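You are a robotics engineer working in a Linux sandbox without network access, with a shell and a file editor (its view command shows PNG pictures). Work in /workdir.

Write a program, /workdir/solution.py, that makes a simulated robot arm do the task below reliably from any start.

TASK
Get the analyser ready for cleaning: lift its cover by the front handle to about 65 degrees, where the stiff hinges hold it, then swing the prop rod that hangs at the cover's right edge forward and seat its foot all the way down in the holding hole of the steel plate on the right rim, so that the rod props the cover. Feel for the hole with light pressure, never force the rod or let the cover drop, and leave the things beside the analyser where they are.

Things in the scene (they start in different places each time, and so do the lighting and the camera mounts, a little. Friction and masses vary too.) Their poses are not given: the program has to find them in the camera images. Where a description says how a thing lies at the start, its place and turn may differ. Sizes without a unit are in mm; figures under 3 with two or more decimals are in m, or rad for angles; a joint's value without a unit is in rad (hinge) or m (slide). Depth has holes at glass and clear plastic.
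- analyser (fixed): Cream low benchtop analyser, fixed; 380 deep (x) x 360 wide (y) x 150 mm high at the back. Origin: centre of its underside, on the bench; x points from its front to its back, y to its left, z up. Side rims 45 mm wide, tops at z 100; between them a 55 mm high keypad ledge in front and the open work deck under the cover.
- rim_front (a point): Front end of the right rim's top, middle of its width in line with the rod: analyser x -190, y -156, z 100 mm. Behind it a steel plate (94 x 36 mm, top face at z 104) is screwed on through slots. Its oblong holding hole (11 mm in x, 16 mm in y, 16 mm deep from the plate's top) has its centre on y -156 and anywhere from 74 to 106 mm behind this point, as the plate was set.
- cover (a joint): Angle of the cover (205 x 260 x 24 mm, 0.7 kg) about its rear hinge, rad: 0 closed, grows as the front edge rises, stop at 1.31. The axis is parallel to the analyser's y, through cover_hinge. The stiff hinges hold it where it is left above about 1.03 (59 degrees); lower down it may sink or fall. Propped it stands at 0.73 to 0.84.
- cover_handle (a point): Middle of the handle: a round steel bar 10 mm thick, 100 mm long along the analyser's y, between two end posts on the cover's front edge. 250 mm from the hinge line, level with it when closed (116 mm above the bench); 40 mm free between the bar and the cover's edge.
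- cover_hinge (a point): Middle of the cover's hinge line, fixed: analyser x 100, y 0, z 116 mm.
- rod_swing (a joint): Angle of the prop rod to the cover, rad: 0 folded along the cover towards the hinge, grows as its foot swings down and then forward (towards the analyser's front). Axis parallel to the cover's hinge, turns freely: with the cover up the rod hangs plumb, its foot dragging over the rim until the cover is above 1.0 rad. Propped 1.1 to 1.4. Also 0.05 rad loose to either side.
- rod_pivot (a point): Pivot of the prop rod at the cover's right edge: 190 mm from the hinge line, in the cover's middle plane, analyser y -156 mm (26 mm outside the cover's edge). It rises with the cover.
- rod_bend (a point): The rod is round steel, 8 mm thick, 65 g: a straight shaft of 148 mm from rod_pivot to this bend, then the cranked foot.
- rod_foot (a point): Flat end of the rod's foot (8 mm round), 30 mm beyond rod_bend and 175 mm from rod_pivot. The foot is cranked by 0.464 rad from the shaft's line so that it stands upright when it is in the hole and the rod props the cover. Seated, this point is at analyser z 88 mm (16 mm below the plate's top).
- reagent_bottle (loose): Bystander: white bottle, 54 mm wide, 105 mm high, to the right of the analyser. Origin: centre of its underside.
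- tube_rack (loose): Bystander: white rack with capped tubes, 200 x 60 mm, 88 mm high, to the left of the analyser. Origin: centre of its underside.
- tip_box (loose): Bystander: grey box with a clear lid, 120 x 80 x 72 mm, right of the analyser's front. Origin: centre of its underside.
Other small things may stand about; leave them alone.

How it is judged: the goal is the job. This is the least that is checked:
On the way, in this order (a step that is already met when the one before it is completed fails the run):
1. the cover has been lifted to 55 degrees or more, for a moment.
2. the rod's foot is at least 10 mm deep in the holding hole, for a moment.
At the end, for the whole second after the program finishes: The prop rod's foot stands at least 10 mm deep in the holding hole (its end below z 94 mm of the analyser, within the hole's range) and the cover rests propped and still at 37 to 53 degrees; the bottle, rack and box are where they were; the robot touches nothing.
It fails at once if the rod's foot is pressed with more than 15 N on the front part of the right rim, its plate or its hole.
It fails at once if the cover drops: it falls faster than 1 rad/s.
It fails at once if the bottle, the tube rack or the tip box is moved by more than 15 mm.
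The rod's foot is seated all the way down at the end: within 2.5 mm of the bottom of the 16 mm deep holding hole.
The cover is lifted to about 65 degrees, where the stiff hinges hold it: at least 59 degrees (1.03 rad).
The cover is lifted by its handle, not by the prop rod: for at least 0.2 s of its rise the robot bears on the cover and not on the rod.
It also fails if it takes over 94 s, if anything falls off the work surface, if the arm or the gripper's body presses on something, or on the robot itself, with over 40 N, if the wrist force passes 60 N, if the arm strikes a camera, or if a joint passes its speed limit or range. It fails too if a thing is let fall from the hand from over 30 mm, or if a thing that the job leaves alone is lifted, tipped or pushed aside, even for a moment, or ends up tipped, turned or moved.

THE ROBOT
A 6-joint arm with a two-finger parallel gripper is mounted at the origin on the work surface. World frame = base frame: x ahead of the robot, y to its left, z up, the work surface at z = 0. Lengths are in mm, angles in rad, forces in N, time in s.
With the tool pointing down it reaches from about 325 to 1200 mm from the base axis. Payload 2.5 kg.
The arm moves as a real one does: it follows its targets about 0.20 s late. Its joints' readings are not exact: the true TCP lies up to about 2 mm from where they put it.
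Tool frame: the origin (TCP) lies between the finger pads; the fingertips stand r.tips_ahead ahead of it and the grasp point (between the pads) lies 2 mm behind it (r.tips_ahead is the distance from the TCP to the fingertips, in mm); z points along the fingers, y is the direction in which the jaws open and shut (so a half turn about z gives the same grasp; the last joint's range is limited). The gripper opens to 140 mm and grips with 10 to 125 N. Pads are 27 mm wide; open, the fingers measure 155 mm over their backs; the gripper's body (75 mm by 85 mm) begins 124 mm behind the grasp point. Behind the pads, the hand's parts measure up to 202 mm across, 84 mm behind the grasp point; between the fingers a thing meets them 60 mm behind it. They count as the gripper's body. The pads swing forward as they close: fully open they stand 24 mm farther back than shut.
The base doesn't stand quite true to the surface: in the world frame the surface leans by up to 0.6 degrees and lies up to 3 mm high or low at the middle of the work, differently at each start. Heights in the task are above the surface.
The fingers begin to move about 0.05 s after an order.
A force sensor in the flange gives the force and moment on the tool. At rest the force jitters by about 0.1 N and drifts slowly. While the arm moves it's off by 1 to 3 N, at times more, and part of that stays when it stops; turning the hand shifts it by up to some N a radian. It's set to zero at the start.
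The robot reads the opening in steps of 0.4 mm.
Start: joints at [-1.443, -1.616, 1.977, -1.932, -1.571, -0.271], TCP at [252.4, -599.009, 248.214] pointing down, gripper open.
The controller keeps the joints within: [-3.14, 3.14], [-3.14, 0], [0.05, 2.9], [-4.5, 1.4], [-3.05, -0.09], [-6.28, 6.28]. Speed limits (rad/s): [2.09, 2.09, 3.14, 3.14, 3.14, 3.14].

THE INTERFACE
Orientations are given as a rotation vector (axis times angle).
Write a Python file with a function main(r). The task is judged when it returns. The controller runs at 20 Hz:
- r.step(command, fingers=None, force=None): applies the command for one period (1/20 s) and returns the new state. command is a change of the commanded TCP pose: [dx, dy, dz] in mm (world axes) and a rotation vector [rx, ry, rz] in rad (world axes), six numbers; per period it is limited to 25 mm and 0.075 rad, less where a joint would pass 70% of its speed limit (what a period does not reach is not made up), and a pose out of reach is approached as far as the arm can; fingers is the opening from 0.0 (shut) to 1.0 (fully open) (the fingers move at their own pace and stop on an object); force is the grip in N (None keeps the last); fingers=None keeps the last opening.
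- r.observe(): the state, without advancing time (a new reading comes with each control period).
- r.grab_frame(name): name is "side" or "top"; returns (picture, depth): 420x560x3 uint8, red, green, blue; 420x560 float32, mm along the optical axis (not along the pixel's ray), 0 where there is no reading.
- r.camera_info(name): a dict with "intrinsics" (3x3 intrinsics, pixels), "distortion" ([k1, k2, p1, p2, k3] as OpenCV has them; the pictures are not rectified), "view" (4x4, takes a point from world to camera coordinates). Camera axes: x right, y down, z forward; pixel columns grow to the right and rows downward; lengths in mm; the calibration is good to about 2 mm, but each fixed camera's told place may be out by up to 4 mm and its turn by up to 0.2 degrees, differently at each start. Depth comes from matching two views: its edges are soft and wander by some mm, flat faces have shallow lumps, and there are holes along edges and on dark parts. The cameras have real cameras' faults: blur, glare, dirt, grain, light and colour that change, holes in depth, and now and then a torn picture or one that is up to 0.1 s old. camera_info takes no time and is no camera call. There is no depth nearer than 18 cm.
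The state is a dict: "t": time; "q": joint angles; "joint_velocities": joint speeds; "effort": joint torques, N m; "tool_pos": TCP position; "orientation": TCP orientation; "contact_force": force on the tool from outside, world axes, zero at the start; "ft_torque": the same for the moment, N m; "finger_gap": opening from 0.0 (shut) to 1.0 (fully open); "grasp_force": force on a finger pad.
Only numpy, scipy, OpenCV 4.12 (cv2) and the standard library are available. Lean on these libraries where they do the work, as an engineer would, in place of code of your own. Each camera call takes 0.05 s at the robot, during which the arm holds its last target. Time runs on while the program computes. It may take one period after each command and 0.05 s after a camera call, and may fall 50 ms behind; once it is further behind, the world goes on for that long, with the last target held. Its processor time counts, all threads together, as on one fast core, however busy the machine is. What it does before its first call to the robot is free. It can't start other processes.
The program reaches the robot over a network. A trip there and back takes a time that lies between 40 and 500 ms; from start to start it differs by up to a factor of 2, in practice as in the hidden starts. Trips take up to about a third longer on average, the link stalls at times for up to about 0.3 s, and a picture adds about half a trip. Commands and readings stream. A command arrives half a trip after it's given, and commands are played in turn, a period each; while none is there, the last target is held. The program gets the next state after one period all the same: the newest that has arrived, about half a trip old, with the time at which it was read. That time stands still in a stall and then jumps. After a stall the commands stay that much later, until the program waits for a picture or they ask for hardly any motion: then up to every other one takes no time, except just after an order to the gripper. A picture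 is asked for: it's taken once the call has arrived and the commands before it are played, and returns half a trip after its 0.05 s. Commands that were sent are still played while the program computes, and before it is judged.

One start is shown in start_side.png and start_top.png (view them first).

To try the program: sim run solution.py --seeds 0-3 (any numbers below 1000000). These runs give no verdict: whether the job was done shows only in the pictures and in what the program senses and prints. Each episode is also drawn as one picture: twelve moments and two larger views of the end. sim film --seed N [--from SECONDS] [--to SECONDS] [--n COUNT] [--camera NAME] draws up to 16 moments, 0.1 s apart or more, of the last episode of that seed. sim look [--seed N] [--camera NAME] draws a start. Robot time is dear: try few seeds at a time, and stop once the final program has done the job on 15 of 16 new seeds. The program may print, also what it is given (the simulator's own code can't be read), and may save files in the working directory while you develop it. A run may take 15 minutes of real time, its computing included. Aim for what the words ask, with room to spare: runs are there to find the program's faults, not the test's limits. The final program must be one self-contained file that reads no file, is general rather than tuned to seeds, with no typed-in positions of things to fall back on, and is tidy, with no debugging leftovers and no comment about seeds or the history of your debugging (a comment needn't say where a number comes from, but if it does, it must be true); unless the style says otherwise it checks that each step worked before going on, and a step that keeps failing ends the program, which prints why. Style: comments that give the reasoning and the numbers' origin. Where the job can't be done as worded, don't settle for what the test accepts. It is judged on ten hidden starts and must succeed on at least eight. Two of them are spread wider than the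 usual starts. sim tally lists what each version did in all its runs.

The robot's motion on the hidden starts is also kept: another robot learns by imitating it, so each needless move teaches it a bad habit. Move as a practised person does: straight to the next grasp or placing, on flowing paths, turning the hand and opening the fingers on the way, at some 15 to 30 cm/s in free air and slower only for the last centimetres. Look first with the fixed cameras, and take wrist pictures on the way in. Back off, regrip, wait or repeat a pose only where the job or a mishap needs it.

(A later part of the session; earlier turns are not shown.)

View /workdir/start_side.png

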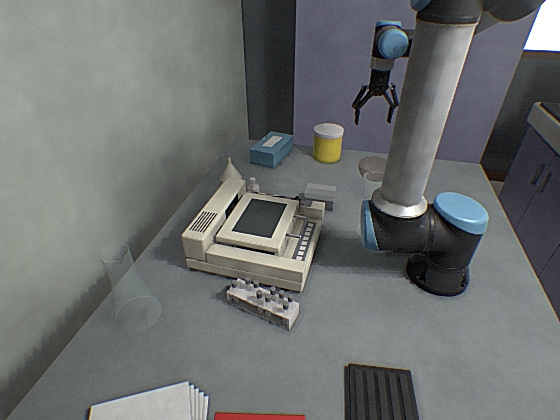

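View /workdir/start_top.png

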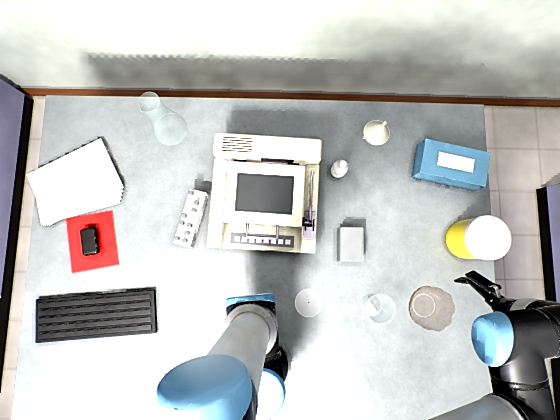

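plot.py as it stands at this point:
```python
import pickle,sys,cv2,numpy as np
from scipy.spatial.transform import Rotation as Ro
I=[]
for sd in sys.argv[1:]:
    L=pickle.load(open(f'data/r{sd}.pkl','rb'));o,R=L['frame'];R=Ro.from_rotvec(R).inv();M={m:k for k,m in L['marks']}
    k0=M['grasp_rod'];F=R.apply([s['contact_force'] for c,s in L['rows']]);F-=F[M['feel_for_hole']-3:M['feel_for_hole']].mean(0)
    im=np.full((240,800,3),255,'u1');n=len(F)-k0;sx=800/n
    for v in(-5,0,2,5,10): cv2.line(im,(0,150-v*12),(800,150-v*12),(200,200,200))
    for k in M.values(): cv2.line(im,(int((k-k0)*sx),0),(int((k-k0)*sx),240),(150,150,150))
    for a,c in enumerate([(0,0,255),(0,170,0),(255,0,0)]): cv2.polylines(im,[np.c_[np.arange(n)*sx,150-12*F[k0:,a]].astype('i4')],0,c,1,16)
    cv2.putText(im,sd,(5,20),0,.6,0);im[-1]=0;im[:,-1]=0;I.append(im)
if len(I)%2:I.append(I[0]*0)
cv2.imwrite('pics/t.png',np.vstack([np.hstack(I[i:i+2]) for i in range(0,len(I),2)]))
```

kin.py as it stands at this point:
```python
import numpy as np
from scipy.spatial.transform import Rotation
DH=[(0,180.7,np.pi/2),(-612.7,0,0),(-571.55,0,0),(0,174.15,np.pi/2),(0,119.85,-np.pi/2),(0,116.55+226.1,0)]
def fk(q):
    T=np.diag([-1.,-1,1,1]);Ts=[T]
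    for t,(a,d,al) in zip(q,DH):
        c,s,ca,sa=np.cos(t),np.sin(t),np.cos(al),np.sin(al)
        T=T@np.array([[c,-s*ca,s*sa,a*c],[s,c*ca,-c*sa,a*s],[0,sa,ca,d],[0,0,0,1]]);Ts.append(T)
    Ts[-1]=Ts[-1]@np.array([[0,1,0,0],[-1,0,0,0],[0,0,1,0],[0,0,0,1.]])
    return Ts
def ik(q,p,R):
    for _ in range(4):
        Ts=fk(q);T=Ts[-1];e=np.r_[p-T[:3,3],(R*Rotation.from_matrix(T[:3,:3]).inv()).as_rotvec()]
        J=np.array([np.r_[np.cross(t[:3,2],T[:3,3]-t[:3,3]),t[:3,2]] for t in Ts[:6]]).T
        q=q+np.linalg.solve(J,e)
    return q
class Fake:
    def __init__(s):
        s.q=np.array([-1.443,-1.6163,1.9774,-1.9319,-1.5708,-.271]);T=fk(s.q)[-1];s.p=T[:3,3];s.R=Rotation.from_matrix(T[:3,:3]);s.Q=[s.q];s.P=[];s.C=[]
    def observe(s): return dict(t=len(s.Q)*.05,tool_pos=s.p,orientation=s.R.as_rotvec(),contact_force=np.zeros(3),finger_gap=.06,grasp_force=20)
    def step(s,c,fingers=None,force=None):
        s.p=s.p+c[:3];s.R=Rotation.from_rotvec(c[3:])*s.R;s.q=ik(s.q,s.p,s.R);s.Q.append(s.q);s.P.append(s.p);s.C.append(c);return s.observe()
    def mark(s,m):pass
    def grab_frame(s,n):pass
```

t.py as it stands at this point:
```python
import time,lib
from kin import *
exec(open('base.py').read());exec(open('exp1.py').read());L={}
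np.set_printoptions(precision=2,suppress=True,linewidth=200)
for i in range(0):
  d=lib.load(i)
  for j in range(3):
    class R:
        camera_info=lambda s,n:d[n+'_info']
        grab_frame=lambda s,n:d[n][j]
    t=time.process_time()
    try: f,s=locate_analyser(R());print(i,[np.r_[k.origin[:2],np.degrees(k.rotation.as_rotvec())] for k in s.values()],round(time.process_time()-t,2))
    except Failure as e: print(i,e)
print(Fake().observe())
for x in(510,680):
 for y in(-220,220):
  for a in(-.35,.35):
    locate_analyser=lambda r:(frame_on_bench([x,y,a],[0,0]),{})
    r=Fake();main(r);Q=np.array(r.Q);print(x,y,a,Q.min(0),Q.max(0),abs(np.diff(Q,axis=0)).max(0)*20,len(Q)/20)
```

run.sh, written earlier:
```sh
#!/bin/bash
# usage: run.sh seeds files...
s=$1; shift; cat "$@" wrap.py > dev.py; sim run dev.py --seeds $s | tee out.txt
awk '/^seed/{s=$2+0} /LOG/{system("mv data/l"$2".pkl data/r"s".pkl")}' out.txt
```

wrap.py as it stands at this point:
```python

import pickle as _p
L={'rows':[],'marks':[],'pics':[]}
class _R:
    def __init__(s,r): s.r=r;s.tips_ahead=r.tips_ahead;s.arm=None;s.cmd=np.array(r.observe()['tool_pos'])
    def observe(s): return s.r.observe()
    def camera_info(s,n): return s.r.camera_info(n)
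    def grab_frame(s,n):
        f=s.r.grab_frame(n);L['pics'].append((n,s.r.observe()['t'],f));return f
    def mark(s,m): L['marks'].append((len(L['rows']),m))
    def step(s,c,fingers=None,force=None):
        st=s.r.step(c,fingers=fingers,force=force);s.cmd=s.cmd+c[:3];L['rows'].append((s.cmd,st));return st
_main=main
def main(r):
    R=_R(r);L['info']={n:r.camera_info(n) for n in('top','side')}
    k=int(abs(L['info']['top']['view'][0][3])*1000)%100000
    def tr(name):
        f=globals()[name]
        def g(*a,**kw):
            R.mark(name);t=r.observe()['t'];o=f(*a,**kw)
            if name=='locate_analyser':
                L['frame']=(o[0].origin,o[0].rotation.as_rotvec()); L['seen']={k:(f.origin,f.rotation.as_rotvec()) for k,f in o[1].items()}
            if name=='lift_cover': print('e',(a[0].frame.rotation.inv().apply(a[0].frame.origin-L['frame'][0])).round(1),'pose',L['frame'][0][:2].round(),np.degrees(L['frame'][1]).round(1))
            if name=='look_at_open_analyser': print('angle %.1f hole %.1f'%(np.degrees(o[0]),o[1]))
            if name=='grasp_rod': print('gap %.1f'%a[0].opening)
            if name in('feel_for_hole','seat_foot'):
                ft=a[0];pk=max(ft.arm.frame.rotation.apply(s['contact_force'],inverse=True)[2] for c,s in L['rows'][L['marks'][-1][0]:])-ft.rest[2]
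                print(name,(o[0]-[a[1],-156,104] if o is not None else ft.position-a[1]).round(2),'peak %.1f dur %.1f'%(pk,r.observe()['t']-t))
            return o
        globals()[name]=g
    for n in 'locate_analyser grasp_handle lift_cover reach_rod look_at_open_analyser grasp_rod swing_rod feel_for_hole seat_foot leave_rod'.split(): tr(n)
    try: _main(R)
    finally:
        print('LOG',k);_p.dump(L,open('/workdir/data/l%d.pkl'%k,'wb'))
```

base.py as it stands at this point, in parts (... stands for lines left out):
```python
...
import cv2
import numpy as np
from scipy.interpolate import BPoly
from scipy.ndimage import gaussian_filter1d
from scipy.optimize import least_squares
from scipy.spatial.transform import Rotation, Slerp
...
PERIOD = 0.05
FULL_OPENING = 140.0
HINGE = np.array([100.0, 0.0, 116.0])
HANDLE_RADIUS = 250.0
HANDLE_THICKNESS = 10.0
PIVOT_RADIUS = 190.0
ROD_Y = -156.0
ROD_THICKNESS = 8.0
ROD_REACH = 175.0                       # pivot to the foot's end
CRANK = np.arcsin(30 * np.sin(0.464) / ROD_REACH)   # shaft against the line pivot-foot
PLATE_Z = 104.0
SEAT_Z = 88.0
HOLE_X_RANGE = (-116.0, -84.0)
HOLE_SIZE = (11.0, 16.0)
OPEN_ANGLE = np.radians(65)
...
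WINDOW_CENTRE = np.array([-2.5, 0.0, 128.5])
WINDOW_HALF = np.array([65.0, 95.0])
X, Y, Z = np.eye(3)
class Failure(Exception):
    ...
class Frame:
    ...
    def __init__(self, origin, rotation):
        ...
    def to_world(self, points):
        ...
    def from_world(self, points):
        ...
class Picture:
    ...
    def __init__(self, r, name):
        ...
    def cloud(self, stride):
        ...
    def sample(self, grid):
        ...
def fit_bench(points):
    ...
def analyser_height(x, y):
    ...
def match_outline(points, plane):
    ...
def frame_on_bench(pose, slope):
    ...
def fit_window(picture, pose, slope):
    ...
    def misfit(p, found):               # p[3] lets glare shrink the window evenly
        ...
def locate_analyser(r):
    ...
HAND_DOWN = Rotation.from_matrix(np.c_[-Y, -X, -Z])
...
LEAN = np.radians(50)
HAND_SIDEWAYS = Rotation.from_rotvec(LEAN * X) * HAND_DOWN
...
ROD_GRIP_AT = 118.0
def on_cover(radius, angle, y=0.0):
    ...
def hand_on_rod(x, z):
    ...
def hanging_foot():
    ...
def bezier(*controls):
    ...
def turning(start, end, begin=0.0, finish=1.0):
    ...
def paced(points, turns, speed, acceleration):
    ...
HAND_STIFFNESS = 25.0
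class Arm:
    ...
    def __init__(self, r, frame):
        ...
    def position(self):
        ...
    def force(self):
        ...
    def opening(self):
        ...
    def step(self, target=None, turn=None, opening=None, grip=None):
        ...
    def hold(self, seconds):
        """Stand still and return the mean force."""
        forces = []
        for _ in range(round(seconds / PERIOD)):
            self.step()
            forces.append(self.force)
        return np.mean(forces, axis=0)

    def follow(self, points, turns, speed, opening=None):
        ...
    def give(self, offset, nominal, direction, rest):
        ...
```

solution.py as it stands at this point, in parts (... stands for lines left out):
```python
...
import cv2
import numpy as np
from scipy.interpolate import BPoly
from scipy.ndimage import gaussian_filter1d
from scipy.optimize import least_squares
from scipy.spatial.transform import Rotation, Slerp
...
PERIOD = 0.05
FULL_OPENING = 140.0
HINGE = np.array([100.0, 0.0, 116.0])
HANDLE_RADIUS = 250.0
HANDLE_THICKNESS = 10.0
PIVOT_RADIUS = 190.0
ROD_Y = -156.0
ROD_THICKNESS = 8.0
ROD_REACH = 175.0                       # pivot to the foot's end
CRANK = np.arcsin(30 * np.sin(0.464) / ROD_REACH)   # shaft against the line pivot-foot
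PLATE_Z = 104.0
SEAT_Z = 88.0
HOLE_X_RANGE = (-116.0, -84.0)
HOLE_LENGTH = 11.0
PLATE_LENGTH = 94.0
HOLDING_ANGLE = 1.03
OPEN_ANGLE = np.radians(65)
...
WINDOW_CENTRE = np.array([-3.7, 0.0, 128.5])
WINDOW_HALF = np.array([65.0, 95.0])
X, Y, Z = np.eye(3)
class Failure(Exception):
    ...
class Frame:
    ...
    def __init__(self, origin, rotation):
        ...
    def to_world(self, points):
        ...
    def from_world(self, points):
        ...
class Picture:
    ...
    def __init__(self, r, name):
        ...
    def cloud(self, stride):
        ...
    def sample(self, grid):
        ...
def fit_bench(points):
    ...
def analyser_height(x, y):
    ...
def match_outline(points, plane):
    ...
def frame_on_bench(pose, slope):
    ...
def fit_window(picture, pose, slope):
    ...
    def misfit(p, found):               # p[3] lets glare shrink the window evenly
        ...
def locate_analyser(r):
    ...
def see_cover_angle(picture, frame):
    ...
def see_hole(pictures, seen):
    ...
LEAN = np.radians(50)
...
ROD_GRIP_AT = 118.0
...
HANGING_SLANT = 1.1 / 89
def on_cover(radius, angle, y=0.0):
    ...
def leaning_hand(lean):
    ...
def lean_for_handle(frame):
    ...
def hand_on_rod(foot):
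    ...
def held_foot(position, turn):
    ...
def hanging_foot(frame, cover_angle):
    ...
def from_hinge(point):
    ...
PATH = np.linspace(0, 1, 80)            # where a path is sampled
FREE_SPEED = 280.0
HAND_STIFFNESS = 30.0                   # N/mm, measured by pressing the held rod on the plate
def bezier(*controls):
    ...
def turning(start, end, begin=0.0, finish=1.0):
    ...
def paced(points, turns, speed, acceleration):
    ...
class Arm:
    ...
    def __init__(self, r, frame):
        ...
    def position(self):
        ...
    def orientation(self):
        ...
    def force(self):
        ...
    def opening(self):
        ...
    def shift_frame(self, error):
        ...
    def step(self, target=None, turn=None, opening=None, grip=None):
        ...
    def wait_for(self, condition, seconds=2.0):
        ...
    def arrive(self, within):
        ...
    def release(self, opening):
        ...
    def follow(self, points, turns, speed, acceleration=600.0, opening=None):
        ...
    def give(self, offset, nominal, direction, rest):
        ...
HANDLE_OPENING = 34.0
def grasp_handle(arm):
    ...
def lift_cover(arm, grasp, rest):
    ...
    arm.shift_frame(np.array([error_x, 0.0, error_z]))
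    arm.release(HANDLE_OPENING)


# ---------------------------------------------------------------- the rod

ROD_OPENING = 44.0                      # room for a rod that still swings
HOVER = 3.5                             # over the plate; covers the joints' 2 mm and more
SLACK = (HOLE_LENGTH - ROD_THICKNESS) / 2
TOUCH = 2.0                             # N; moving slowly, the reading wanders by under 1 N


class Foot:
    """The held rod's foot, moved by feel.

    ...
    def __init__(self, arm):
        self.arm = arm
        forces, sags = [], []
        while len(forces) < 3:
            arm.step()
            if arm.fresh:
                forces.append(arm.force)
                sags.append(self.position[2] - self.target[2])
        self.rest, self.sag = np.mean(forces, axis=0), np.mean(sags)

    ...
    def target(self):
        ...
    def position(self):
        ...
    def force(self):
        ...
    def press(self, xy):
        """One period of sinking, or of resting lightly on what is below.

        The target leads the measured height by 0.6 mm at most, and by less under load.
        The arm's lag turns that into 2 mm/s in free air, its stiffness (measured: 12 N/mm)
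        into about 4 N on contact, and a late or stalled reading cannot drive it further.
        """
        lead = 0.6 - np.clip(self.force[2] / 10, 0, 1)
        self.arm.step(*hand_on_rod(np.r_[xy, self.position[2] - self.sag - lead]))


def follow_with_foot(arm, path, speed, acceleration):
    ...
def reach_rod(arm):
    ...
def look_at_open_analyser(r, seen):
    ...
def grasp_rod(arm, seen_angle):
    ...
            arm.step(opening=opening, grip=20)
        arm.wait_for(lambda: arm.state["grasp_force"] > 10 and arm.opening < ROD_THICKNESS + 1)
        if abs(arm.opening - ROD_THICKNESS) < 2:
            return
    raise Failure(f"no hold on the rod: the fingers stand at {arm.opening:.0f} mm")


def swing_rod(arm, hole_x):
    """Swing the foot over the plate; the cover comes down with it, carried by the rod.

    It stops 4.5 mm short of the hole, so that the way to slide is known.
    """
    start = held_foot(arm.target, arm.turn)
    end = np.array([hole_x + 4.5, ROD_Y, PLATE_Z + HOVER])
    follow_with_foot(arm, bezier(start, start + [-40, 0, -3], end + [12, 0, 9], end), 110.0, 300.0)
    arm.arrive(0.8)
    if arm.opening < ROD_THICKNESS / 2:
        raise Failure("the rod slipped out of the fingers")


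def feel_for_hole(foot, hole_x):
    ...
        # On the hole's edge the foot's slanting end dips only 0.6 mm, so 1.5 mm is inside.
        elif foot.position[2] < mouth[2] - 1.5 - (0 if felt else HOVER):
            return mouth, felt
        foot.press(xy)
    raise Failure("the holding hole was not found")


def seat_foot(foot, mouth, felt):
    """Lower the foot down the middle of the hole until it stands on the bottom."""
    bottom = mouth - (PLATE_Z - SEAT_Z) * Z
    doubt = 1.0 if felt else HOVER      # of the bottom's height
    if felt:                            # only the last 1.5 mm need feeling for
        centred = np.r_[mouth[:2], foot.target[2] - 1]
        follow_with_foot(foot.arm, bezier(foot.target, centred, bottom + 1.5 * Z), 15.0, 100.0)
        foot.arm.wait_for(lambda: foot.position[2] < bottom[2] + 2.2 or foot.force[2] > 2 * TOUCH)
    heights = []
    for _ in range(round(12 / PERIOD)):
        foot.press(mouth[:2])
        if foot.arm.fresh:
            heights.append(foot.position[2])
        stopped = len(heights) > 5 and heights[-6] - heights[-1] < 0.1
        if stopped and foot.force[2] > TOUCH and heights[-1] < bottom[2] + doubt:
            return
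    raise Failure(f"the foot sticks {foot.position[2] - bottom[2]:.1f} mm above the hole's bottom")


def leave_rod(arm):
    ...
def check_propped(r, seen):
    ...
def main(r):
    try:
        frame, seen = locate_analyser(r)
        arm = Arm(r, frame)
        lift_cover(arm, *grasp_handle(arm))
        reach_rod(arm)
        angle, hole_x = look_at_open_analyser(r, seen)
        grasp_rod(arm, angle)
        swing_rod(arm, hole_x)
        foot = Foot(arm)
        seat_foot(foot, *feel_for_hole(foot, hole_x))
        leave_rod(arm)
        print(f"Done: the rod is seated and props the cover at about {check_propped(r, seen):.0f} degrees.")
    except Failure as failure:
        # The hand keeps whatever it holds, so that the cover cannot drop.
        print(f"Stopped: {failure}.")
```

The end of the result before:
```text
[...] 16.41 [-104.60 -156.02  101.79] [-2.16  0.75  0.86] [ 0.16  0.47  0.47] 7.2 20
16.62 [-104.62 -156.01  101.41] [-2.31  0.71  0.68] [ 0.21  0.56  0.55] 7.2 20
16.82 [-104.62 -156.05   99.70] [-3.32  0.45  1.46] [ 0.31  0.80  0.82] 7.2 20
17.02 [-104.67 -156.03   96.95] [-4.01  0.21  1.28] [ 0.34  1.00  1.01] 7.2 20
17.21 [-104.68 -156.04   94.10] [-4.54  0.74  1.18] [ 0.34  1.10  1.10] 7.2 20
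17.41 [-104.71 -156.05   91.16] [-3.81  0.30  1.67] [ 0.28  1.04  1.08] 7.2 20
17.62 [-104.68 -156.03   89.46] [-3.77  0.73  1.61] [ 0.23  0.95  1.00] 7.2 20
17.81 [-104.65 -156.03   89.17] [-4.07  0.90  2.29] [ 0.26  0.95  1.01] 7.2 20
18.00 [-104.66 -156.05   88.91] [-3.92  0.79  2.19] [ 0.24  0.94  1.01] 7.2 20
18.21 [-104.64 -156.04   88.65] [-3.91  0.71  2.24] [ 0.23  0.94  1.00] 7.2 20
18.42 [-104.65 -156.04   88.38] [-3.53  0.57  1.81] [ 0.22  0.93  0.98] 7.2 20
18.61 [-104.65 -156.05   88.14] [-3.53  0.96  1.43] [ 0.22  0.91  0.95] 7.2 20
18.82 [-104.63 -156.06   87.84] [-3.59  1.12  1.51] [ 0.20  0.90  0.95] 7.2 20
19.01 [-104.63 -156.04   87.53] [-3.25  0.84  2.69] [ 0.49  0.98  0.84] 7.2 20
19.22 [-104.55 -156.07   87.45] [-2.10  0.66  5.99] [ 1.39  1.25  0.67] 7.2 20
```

```bash
cd /workdir; python3 - <<'E'
s=open('solution.py').read()
a=s.index("def swing_rod");b=s.index("def seat_foot")
s=s[:a]+'''def hover_foot(arm, path, speed):
    """Carry the foot through the air to the start of a slide."""
    follow_with_foot(arm, path, speed, 300.0)
    arm.arrive(0.8)
    if arm.opening < ROD_THICKNESS / 2:
        raise Failure("the rod slipped out of the fingers")


def swing_rod(arm, hole_x):
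    """Swing the foot over the plate; the cover comes down with it, carried by the rod."""
    start = held_foot(arm.target, arm.turn)
    end = np.array([hole_x + RUN_UP, ROD_Y, PLATE_Z + HOVER])
    hover_foot(arm, bezier(start, start + [-40, 0, -3], end + [12, 0, 9], end), 110.0)


def slide_forward(foot, end_x):
    """Set the foot down and slide it until it sinks in; None if it has not by end_x.

    Returns the middle of the hole's mouth, and whether its height was felt: the foot
    may also go straight in without meeting the plate.
    """
    stride = 3.0 * PERIOD               # at 3 mm/s the arm's lag overruns by less than the slack
    x, y = foot.target[:2]
    start_x, mouth, felt = x, np.array([x, y, PLATE_Z]), False
    # Sliding drags by under 3 N; at 6 N something is in the way.
    while x > end_x and foot.force[0] < 6:
        if foot.arm.state["t"] > 80:                            # seating would not fit into 94 s
            raise Failure("no time is left to find the holding hole")
        if foot.force[2] > TOUCH and foot.arm.fresh:
            # A sliding foot loses contact at the hole's rear wall, the slack short of the middle.
            mouth, felt = foot.position - min(SLACK, start_x - x) * X, True
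            x -= stride
        # On the hole's edge the foot's slanting end dips only 0.6 mm, so 1.5 mm is inside.
        elif foot.position[2] < mouth[2] - 1.5 - (0 if felt else HOVER):
            return mouth, felt
        foot.press((x, y))
    return None


def feel_for_hole(arm, hole_x):
    """Slide over the seen hole; failing that over its whole range, then to either side.

    Sliding backwards would raise the cover against its hinges and so double the load on
    the foot. After a miss the foot is therefore lifted and carried back.
    """
    slides = [(hole_x + RUN_UP, hole_x - RUN_UP, ROD_Y + aside) for aside in (0, 5, -5)]
    slides.insert(1, (HOLE_X_RANGE[1] + RUN_UP, HOLE_X_RANGE[0] - RUN_UP, ROD_Y))
    for missed, (start_x, end_x, y) in enumerate(slides):
        if missed:
            here, there = held_foot(arm.target, arm.turn), np.array([start_x, y, PLATE_Z + HOVER])
            hover_foot(arm, bezier(here, here + 12 * Z, there + 10 * Z, there), 40.0)
        foot = Foot(arm)
        found = slide_forward(foot, end_x)
        if found:
            return (foot, *found)
    raise Failure("the holding hole was not found")


'''+s[b:]
old='''        foot = Foot(arm)
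        seat_foot(foot, *feel_for_hole(foot, hole_x))
'''
assert old in s
s=s.replace(old,"        seat_foot(*feel_for_hole(arm, hole_x))\n")
s=s.replace("SLACK = (HOLE","RUN_UP = 4.5                            # the foot lands behind the hole, so the way to slide is known\nSLACK = (HOLE")
open('solution.py','w').write(s)
w=open('wrap.py').read()
w=w.replace("ft=a[0];","ft=a[0] if o is None else o[0];").replace("(o[0]-[a[1]","(o[1]-[a[1]")
open('wrap.py','w').write(w)
E
sed -i 's/6.5\*Y/8*Y/' f3.py; sed -i 's/-4.5/-5.8/' f2.py
for i in 1 2 3; do ./run.sh $((i+7)) solution.py f$i.py | grep -v LOG; done; python3 plot.py 8 9 10
```

View /workdir/pics/t.png

```text
seed 8: ran (37.44 s, 0.08 s of it while the program computed)
  peaks (forces smoothed over 0.04 s; joint_speed as a share of its limit): {'wrist_N': 19.25, 'joint_speed': 0.32}
  printed:
    e [ 1.5 -0.   1.9] pose [574.  53.] [-0.   0.3  8.2]
    angle 65.5 hole -115.2
    gap 7.2
    feel_for_hole [ 9.33 -0.05  0.45] peak 8.1 dur 18.1
    seat_foot [  0.12  -0.05 -16.12] peak 8.6 dur 2.4
    Done: the rod is seated and props the cover at about 46 degrees.
seed 8 drawn, picture: /workdir/pics/film_20_8.png
1 run
seed 9: ran (26.1 s, 0.07 s of it while the program computed)
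  peaks (forces smoothed over 0.04 s; joint_speed as a share of its limit): {'wrist_N': 20.92, 'joint_speed': 0.34}
  printed:
    e [-2.1  0.   1.6] pose [ 570. -132.] [-0.   0.5  8. ]
    angle 66.6 hole -110.0
    gap 7.2
    feel_for_hole [4.5 0.  0. ] peak 0.2 dur 4.5
    seat_foot [  0.02  -0.03 -16.52] peak 6.2 dur 5.9
    Done: the rod is seated and props the cover at about 46 degrees.
seed 9 drawn, picture: /workdir/pics/film_21_9.png
1 run
seed 10: ran (45.91 s, 0.11 s of it while the program computed)
  peaks (forces smoothed over 0.04 s; joint_speed as a share of its limit): {'wrist_N': 20.99, 'joint_speed': 0.31}
  printed:
    e [1.6 0.  3.2] pose [603. -99.] [  0.4   0.5 -10.1]
    angle 65.3 hole -110.2
    gap 7.2
    feel_for_hole [0.09 4.9  0.29] peak 7.6 dur 27.0
    seat_foot [  0.12  -0.03 -16.11] peak 8.3 dur 2.4
    Done: the rod is seated and props the cover at about 44 degrees.
seed 10 drawn, picture: /workdir/pics/film_22_10.png
1 run
```

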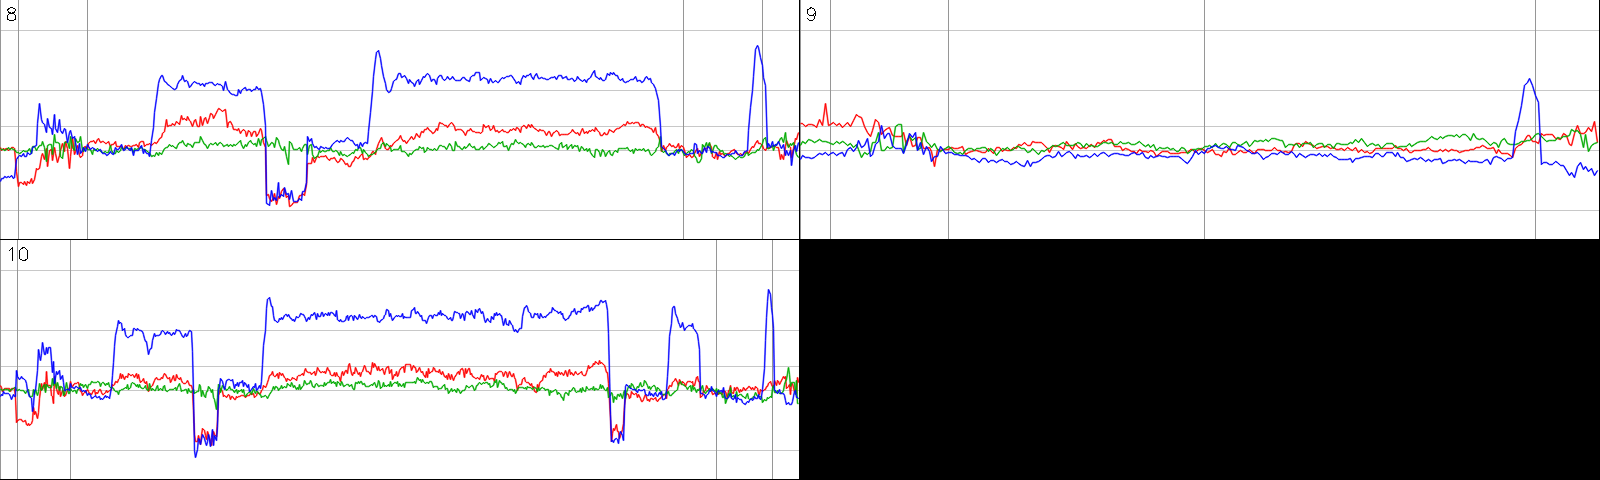

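```bash
cd /workdir; python3 - <<'E'
s=open('solution.py').read()
def rep(a,b):
    global s
    assert s.count(a)==1,a
    s=s.replace(a,b)
rep("forces, sags = [], []","forces = []")
rep('''                sags.append(self.position[2] - self.target[2])
        self.rest, self.sag = np.mean(forces, axis=0), np.mean(sags)
''','''        self.rest = np.mean(forces, axis=0)
        self.sag = self.position[2] - self.target[2]
        self.peak = 0.0
''')
rep("        lead = 0.6 -","        self.peak = max(self.peak, np.linalg.norm(self.force))\n        lead = 0.6 -")
rep("arm.arrive(0.8)","arm.arrive(0.6)")
rep('''until it stands on the bottom."""''','''to its bottom; returns the depth."""''')
rep("bottom[2] + doubt:\n            return\n","bottom[2] + doubt:\n            return mouth[2] - heights[-1]\n")
rep("        seat_foot(*feel_for_hole(arm, hole_x))\n","        foot, mouth, felt = feel_for_hole(arm, hole_x)\n        depth = seat_foot(foot, mouth, felt)\n")
rep('''        print(f"Done: the rod is seated and props the cover at about {check_propped(r, seen):.0f} degrees.")
''','''        propped = check_propped(r, seen)
        print(f"Done: cover lifted to {np.degrees(angle):.0f} and propped at {propped:.0f} degrees, "
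              f"foot {depth:.1f} mm deep, pressed with up to {foot.peak:.1f} N.")
''')
rep("# over the plate; covers the joints' 2 mm and more","# over the plate; more than the joint readings' 2 mm error")
rep("RUN_UP = 4.5                            # the foot lands behind the hole, so the way to slide is known","RUN_UP = 4.5                            # landing behind the hole makes the way to slide known")
open('solution.py','w').write(s)
E
cat > t.py <<'E'
from kin import *
from solution import *
np.set_printoptions(precision=2,suppress=True,linewidth=200)
class F(Fake):
    g=1.
    def observe(s): return {**Fake.observe(s),'finger_gap':s.g}
    def step(s,c,fingers=None,force=None):
        if fingers is not None: s.g=max(fingers,8.5/140)
        return Fake.step(s,c)
for x in(510,680):
 for y in(-230,230):
  for a in(-.4,.4):
    r=F();arm=Arm(r,frame_on_bench([x,y,a],[0,0]));lift_cover(arm,*grasp_handle(arm));reach_rod(arm);grasp_rod(arm,1.13)
    th=[];st=arm.step
    def step(*k,**kw):
        st(*k,**kw);p=arm.target+(arm.turn*leaning_hand(LEAN).inv()).apply(118*Z)-HINGE;th.append(np.arctan2(p[2],-p[0]))
    arm.step=step;swing_rod(arm,-116);Q=np.array(r.Q)
    print(x,y,a,round(np.degrees(lean_for_handle(arm.frame))),Q.min(0),Q.max(0),'speed share %.2f'%(abs(np.diff(Q,axis=0)).max(0)*20/[2.09,2.09,3.14,3.14,3.14,3.14]).max(),'cover %.2f'%(np.diff(th).min()*20))
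E
python3 t.py; sed -n '/the mechanism/,$p' solution.py
```

```text
510 -230 -0.4 50 [-1.44 -1.73  1.42 -1.93 -1.57 -0.27] [-0.96 -1.14  2.38 -0.6  -1.07  1.33] speed share 0.33 cover -0.37
510 -230 0.4 50 [-1.44 -1.65  1.08 -1.93 -1.72 -0.27] [-0.65 -0.95  1.99 -0.51 -1.38  1.19] speed share 0.36 cover -0.37
510 230 -0.4 30 [-1.44 -2.44  1.76 -2.33 -1.57 -0.27] [-0.13 -1.42  2.69 -0.8  -0.82  1.88] speed share 0.49 cover -0.37
510 230 0.4 50 [-1.44 -1.91  1.45 -1.93 -1.58 -0.27] [-0.13 -1.16  2.41 -0.61 -1.05  1.34] speed share 0.32 cover -0.37
680 -230 -0.4 50 [-1.44 -1.67  1.1  -1.93 -1.57 -0.27] [-0.81 -0.93  2.22 -0.5  -0.91  1.38] speed share 0.35 cover -0.37
680 -230 0.4 50 [-1.44 -1.63  0.46 -1.93 -1.61 -0.27] [-0.55 -0.59  1.98 -0.26 -1.28  1.22] speed share 0.38 cover -0.37
680 230 -0.4 50 [-1.44 -2.02  1.64 -2.7  -1.57 -0.27] [-0.28 -1.27  2.6  -0.81 -0.64  1.75] speed share 0.48 cover -0.37
680 230 0.4 50 [-1.44 -1.8   0.98 -1.93 -1.58 -0.27] [-0.11 -0.86  2.13 -0.45 -0.99  1.35] speed share 0.34 cover -0.37
# ---------------------------------------------------------------- the mechanism

# The hand works pointing in from the right, leaning this far from upright: steep enough
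# to pass well over the bottle and the box, flat enough to clear the rod's pivot.
LEAN = np.radians(50)
# The rod is held low on its shaft, so that play in the grip hardly moves the foot.
ROD_GRIP_AT = 118.0
# The cranked foot puts the rod's centre of mass 1.1 mm off the shaft, 89 mm from the pivot.
HANGING_SLANT = 1.1 / 89


def on_cover(radius, angle, y=0.0):
    """A point of the cover's middle plane, at that distance from the hinge line."""
    return HINGE + [-radius * np.cos(angle), y, radius * np.sin(angle)]


def leaning_hand(lean):
    """Jaws closing along x, across both the handle and the rod."""
    return Rotation.from_rotvec(lean * X) * Rotation.from_matrix(np.c_[-Y, -X, -Z])


def lean_for_handle(frame):
    """LEAN, or less where that would fold the wrist in too close to the robot's base."""
    wrist_behind_tcp, least_reach = 343.0, 325.0
    for lean in LEAN - np.radians([0, 10, 20]):
        wrist = on_cover(HANDLE_RADIUS, 0) - wrist_behind_tcp * leaning_hand(lean).apply(Z)
        if np.hypot(*frame.to_world(wrist)[:2]) > least_reach:
            break
    return lean


def hand_on_rod(foot):
    """The hand's pose that holds the rod with its foot at that point.

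    Cover and rod form a two-link chain, so the foot's place fixes both their angles.
    """
    ahead, up = HINGE[0] - foot[0], foot[2] - HINGE[2]
    span = np.hypot(ahead, up)
    angle = np.arctan2(up, ahead) + np.arccos(
        (PIVOT_RADIUS ** 2 + span ** 2 - ROD_REACH ** 2) / (2 * PIVOT_RADIUS * span))
    pivot = on_cover(PIVOT_RADIUS, angle, ROD_Y)
    forward = np.arctan2(pivot[0] - foot[0], pivot[2] - foot[2]) + CRANK
    sideways = (foot[1] - ROD_Y) / ROD_REACH
    swing = Rotation.from_rotvec(forward * Y) * Rotation.from_rotvec(sideways * X)
    return pivot + swing.apply(-ROD_GRIP_AT * Z), swing * leaning_hand(LEAN)


def held_foot(position, turn):
    """Where the foot is when the hand holds the rod in that pose."""
    from_grip = [ROD_REACH * np.sin(CRANK), 0.0, ROD_GRIP_AT - ROD_REACH * np.cos(CRANK)]
    return position + (turn * leaning_hand(LEAN).inv()).apply(from_grip)


def hanging_foot(frame, cover_angle):
    """Where the foot is when the rod hangs plumb, allowing for the bench's lean."""
    down = frame.rotation.apply(-Z, inverse=True)
    towards_foot = Rotation.from_rotvec((HANGING_SLANT - CRANK) * Y).apply(down)
    return on_cover(PIVOT_RADIUS, cover_angle, ROD_Y) + ROD_REACH * towards_foot


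def from_hinge(point):
    """Unit vector from the hinge line to the point."""
    spoke = (point - HINGE) * (X + Z)
    return spoke / np.linalg.norm(spoke)


# ---------------------------------------------------------------- moving

PATH = np.linspace(0, 1, 80)            # where a path is sampled
FREE_SPEED = 280.0
HAND_STIFFNESS = 30.0                   # N/mm, measured by pressing the held rod on the plate


def bezier(*controls):
    return BPoly(np.array(controls, float)[:, None], [0, 1])(PATH)


def turning(start, end, begin=0.0, finish=1.0):
    """Orientations along a path: a smooth turn within that share of it."""
    share = np.clip((PATH - begin) / (finish - begin), 0, 1)
    return Slerp([0, 1], Rotation.concatenate([start, end]))(share ** 2 * (3 - 2 * share))


def paced(points, turns, speed, acceleration):
    """One pose per period along a path, from rest to rest with smooth ramps."""
    # A radian counts as 220 mm, which keeps the joints well below their speed limits.
    turned = (turns[1:] * turns[:-1].inv()).magnitude()
    lengths = np.maximum(np.linalg.norm(np.diff(points, axis=0), axis=1), 220 * turned)
    way = np.r_[0, np.cumsum(lengths)]
    ramp = 1.5 * speed / acceleration / PERIOD
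    count = int(max(way[-1] / speed / PERIOD, ramp) + ramp) + 1
    ticks = np.arange(count) + 0.5
    pace = np.sin(np.pi / 2 * np.minimum(1, np.minimum(ticks, count - ticks) / ramp)) ** 2
    stations = np.minimum(np.cumsum(pace) / pace.sum(), 1) * way[-1]
    targets = np.column_stack([np.interp(stations, way, axis) for axis in points.T])
    return zip(targets, Slerp(way, turns)(stations))


class Arm:
    """The robot, commanded (target, turn) and read in the analyser's frame."""

    def __init__(self, r, frame):
        self.r, self.frame = r, frame
        self.state, self.fresh = r.observe(), True
        self.target, self.turn = self.position, self.orientation

    @property
    def position(self):
        return self.frame.from_world(np.asarray(self.state["tool_pos"]))

    @property
    def orientation(self):
        return self.frame.rotation.inv() * Rotation.from_rotvec(self.state["orientation"])

    @property
    def force(self):
        return self.frame.rotation.apply(self.state["contact_force"], inverse=True)

    @property
    def opening(self):
        return self.state["finger_gap"] * FULL_OPENING

    def shift_frame(self, error):
        """Move the analyser's frame by what touch has shown, leaving the hand in place."""
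        self.frame = Frame(self.frame.to_world(error), self.frame.rotation)
        self.target = self.target - error

    def step(self, target=None, turn=None, opening=None, grip=None):
        """One period towards the pose; what is left out stays as it is."""
        target = self.target if target is None else target
        turn = self.turn if turn is None else turn
        change = self.frame.rotation.apply([target - self.target, (turn * self.turn.inv()).as_rotvec()])
        fingers = None if opening is None else opening / FULL_OPENING
        state = self.r.step(change.ravel(), fingers=fingers, force=grip)
        self.fresh = state["t"] > self.state["t"]       # the clock stands still in a stall
        self.state, self.target, self.turn = state, target, turn

    def wait_for(self, condition, seconds=2.0):
        """Hold the target until the condition is met; False if it never is."""
        for _ in range(round(seconds / PERIOD)):
            if condition():
                return True
            self.step()
        return False

    def arrive(self, within):
        """Let the lagging arm catch up with its target."""
        if not self.wait_for(lambda: np.linalg.norm(self.target - self.position) < within):
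            raise Failure("the arm does not reach its target")

    def release(self, opening):
        self.step(opening=opening)
        if not self.wait_for(lambda: self.opening > 16):        # clear of handle or rod
            raise Failure("the fingers do not open")

    def follow(self, points, turns, speed, acceleration=600.0, opening=None):
        """Run along a path through free air; the fingers are set on the way."""
        rest = self.force
        for target, turn in paced(points, turns, speed, acceleration):
            self.step(target, turn, opening)
            opening = None
            if np.linalg.norm(self.force - rest) > 25:          # well above the sensor's wander
                raise Failure("the hand bumped into something on its way")

    def give(self, offset, nominal, direction, rest):
        """Next offset from the nominal point, along direction, that unloads the hand.

        A held part pushes the arm's servos aside, so the measured position already shows
        where it wants the hand; the force adds what the fingers flex. Both come from the
        same reading, so unlike a plain force loop this stays steady over a slow link.
        """
        wanted = (self.position - nominal + (self.force - rest) / HAND_STIFFNESS) @ direction
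        return offset + 0.7 * (wanted - offset)


# ---------------------------------------------------------------- the cover

# 12 mm to spare on either side of the bar, and 20 mm between the inner finger and the cover.
HANDLE_OPENING = 34.0


def grasp_handle(arm):
    """Take the bar; returns the nominal grasp point and the unloaded force reading."""
    hand = leaning_hand(lean_for_handle(arm.frame))
    grasp = on_cover(HANDLE_RADIUS, 0) + 8 * hand.apply(Z)      # the bar well inside the pads
    # Come down more steeply than the fingers point, to pass over the handle's right post.
    above = grasp + [0, -90, 150]
    path = bezier(arm.target, (arm.target + above) / 2 + 20 * Z, above, grasp + [0, -40, 80], grasp)
    arm.follow(path, turning(arm.turn, hand, finish=0.7), FREE_SPEED, opening=HANDLE_OPENING)
    arm.arrive(1.5)

    # Close gently (20 mm/s, least force), letting the bar centre the hand.
    rest, offset, centred = arm.force, 0.0, 0
    for tick in range(80):
        offset = arm.give(offset, grasp, X, rest)
        on_bar = abs(arm.opening - HANDLE_THICKNESS) < 2.5
        # Lifting takes about 6 N, which a grip of 25 N holds with a wide margin.
        arm.step(grasp + offset * X, opening=max(20.0 - tick, 0.0), grip=25 if centred else 10)
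        if centred or (on_bar and abs((arm.force - rest)[0]) < 6):
            centred += arm.fresh
        if centred > 6 and on_bar:
            return grasp, rest
    raise Failure(f"no hold on the handle: the fingers stand at {arm.opening:.0f} mm")


def lift_cover(arm, grasp, rest):
    """Swing the cover up, and correct the frame by the arc that the handle really took.

    The hand turns with the cover: otherwise the bar rolls between the pads and wedges.
    """
    error_x = (arm.target - grasp)[0]
    offset = -error_x
    swing = Rotation.from_rotvec(OPEN_ANGLE * PATH[:, None] * Y)
    poses = list(paced(HINGE + swing.apply(grasp - HINGE), swing * arm.turn, 150.0, 300.0))
    for target, turn in poses + poses[-1:] * 8:                 # yield until the arm has caught up
        outward = from_hinge(arm.position)
        offset = arm.give(offset, HINGE + HANDLE_RADIUS * outward, outward, rest)
        arm.step(target + offset * from_hinge(target), turn)
        if np.linalg.norm(arm.force - rest) > 45:
            raise Failure("the cover resists being lifted")
    arm.arrive(1.5)
    if arm.opening < HANDLE_THICKNESS / 2:
        raise Failure("the handle slipped out of the fingers")
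    # A hinge that is out by (x, z) lengthens the arc's radius by z sin(angle) - x cos(angle).
    error_z = (offset + error_x * np.cos(OPEN_ANGLE)) / np.sin(OPEN_ANGLE)
    arm.shift_frame(np.array([error_x, 0.0, error_z]))
    arm.release(HANDLE_OPENING)


# ---------------------------------------------------------------- the rod

ROD_OPENING = 44.0                      # room for a rod that still swings
HOVER = 3.5                             # over the plate; more than the joint readings' 2 mm error
RUN_UP = 4.5                            # landing behind the hole makes the way to slide known
SLACK = (HOLE_LENGTH - ROD_THICKNESS) / 2
TOUCH = 2.0                             # N; moving slowly, the reading wanders by under 1 N


class Foot:
    """The held rod's foot, moved by feel.

    It is zeroed just after coming down, so the zero includes the hinges' friction.
    """

    def __init__(self, arm):
        self.arm = arm
        forces = []
        while len(forces) < 3:
            arm.step()
            if arm.fresh:
                forces.append(arm.force)
        self.rest = np.mean(forces, axis=0)
        self.sag = self.position[2] - self.target[2]
        self.peak = 0.0

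    @property
    def target(self):
        return held_foot(self.arm.target, self.arm.turn)

    @property
    def position(self):
        return held_foot(self.arm.position, self.arm.orientation)

    @property
    def force(self):
        return self.arm.force - self.rest

    def press(self, xy):
        """One period of sinking, or of resting lightly on what is below.

        The target leads the measured height by 0.6 mm at most, and by less under load.
        The arm's lag turns that into 2 mm/s in free air, its stiffness (measured: 12 N/mm)
        into about 4 N on contact, and a late or stalled reading cannot drive it further.
        """
        self.peak = max(self.peak, np.linalg.norm(self.force))
        lead = 0.6 - np.clip(self.force[2] / 10, 0, 1)
        self.arm.step(*hand_on_rod(np.r_[xy, self.position[2] - self.sag - lead]))


def follow_with_foot(arm, path, speed, acceleration):
    points, turns = zip(*map(hand_on_rod, path))
    arm.follow(np.array(points), Rotation.concatenate(turns), speed, acceleration)


def reach_rod(arm):
    """Leave the handle and go round the cover's corner to the hanging rod."""
    grasp, hand = hand_on_rod(hanging_foot(arm.frame, OPEN_ANGLE))
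    back = -hand.apply(Z)
    # Out of the handle's loop square to the cover first: a light brush lowers the cover.
    clear = arm.target + 75 * Rotation.from_rotvec(OPEN_ANGLE * Y).apply(Z)
    path = bezier(arm.target, clear - 15 * Y, clear - 130 * Y,
                  grasp + 190 * back, grasp + 90 * back, grasp)
    arm.follow(path, turning(arm.turn, hand, 0.15, 0.85), FREE_SPEED, opening=ROD_OPENING)


def look_at_open_analyser(r, seen):
    """Check that the cover stays up, while the arm settles; returns its angle and the hole's x."""
    for _ in range(3):
        pictures = {name: Picture(r, name) for name in seen}
        angle = see_cover_angle(pictures["top"], seen["top"])
        if angle > HOLDING_ANGLE:
            return angle, see_hole(pictures, seen)
    raise Failure(f"the cover did not stay up: it is at {np.degrees(angle):.0f} degrees")


def grasp_rod(arm, seen_angle):
    """Close on the shaft; after a miss, try where the cover's seen angle puts the rod."""
    for retry in (False, True):
        if retry:
            arm.release(ROD_OPENING)
            grasp, hand = hand_on_rod(hanging_foot(arm.frame, seen_angle))
            arm.follow(bezier(arm.target, grasp), turning(arm.turn, hand), 50.0)
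        arm.arrive(1.0)
        for opening in (24, 20, 17, 14, 12, 10, 8, 6, 0):       # gather the rod without a knock
            arm.step(opening=opening, grip=20)
        arm.wait_for(lambda: arm.state["grasp_force"] > 10 and arm.opening < ROD_THICKNESS + 1)
        if abs(arm.opening - ROD_THICKNESS) < 2:
            return
    raise Failure(f"no hold on the rod: the fingers stand at {arm.opening:.0f} mm")


def hover_foot(arm, path, speed):
    """Carry the foot through the air to the start of a slide."""
    follow_with_foot(arm, path, speed, 300.0)
    arm.arrive(0.6)
    if arm.opening < ROD_THICKNESS / 2:
        raise Failure("the rod slipped out of the fingers")


def swing_rod(arm, hole_x):
    """Swing the foot over the plate; the cover comes down with it, carried by the rod."""
    start = held_foot(arm.target, arm.turn)
    end = np.array([hole_x + RUN_UP, ROD_Y, PLATE_Z + HOVER])
    hover_foot(arm, bezier(start, start + [-40, 0, -3], end + [12, 0, 9], end), 110.0)


def slide_forward(foot, end_x):
    """Set the foot down and slide it until it sinks in; None if it has not by end_x.

    Returns the middle of the hole's mouth, and whether its height was felt: the foot
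    may also go straight in without meeting the plate.
    """
    stride = 3.0 * PERIOD               # at 3 mm/s the arm's lag overruns by less than the slack
    x, y = foot.target[:2]
    start_x, mouth, felt = x, np.array([x, y, PLATE_Z]), False
    # Sliding drags by under 3 N; at 6 N something is in the way.
    while x > end_x and foot.force[0] < 6:
        if foot.arm.state["t"] > 80:                            # seating would not fit into 94 s
            raise Failure("no time is left to find the holding hole")
        if foot.force[2] > TOUCH and foot.arm.fresh:
            # A sliding foot loses contact at the hole's rear wall, the slack short of the middle.
            mouth, felt = foot.position - min(SLACK, start_x - x) * X, True
            x -= stride
        # On the hole's edge the foot's slanting end dips only 0.6 mm, so 1.5 mm is inside.
        elif foot.position[2] < mouth[2] - 1.5 - (0 if felt else HOVER):
            return mouth, felt
        foot.press((x, y))
    return None


def feel_for_hole(arm, hole_x):
    """Slide over the seen hole; failing that over its whole range, then to either side.

    Sliding backwards would raise the cover against its hinges and so double the load on
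    the foot. After a miss the foot is therefore lifted and carried back.
    """
    slides = [(hole_x + RUN_UP, hole_x - RUN_UP, ROD_Y + aside) for aside in (0, 5, -5)]
    slides.insert(1, (HOLE_X_RANGE[1] + RUN_UP, HOLE_X_RANGE[0] - RUN_UP, ROD_Y))
    for missed, (start_x, end_x, y) in enumerate(slides):
        if missed:
            here, there = held_foot(arm.target, arm.turn), np.array([start_x, y, PLATE_Z + HOVER])
            hover_foot(arm, bezier(here, here + 12 * Z, there + 10 * Z, there), 40.0)
        foot = Foot(arm)
        found = slide_forward(foot, end_x)
        if found:
            return (foot, *found)
    raise Failure("the holding hole was not found")


def seat_foot(foot, mouth, felt):
    """Lower the foot down the middle of the hole to its bottom; returns the depth."""
    bottom = mouth - (PLATE_Z - SEAT_Z) * Z
    doubt = 1.0 if felt else HOVER      # of the bottom's height
    if felt:                            # only the last 1.5 mm need feeling for
        centred = np.r_[mouth[:2], foot.target[2] - 1]
        follow_with_foot(foot.arm, bezier(foot.target, centred, bottom + 1.5 * Z), 15.0, 100.0)
        foot.arm.wait_for(lambda: foot.position[2] < bottom[2] + 2.2 or foot.force[2] > 2 * TOUCH)
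    heights = []
    for _ in range(round(12 / PERIOD)):
        foot.press(mouth[:2])
        if foot.arm.fresh:
            heights.append(foot.position[2])
        stopped = len(heights) > 5 and heights[-6] - heights[-1] < 0.1
        if stopped and foot.force[2] > TOUCH and heights[-1] < bottom[2] + doubt:
            return mouth[2] - heights[-1]
    raise Failure(f"the foot sticks {foot.position[2] - bottom[2]:.1f} mm above the hole's bottom")


def leave_rod(arm):
    arm.release(ROD_OPENING)
    away = arm.target - 80 * arm.turn.apply(Z)
    arm.follow(bezier(arm.target, away), turning(arm.turn, arm.turn), 180.0)


def check_propped(r, seen):
    for _ in range(3):
        degrees = np.degrees(see_cover_angle(Picture(r, "top"), seen["top"]))
        if 37 < degrees < 53:
            return degrees
    raise Failure(f"the cover is not propped: it is at {degrees:.0f} degrees")


def main(r):
    try:
        frame, seen = locate_analyser(r)
        arm = Arm(r, frame)
        lift_cover(arm, *grasp_handle(arm))
        reach_rod(arm)
        angle, hole_x = look_at_open_analyser(r, seen)
        grasp_rod(arm, angle)
        swing_rod(arm, hole_x)
        foot, mouth, felt = feel_for_hole(arm, hole_x)
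        depth = seat_foot(foot, mouth, felt)
        leave_rod(arm)
        propped = check_propped(r, seen)
        print(f"Done: cover lifted to {np.degrees(angle):.0f} and propped at {propped:.0f} degrees, "
              f"foot {depth:.1f} mm deep, pressed with up to {foot.peak:.1f} N.")
    except Failure as failure:
        # The hand keeps whatever it holds, so that the cover cannot drop.
        print(f"Stopped: {failure}.")
```

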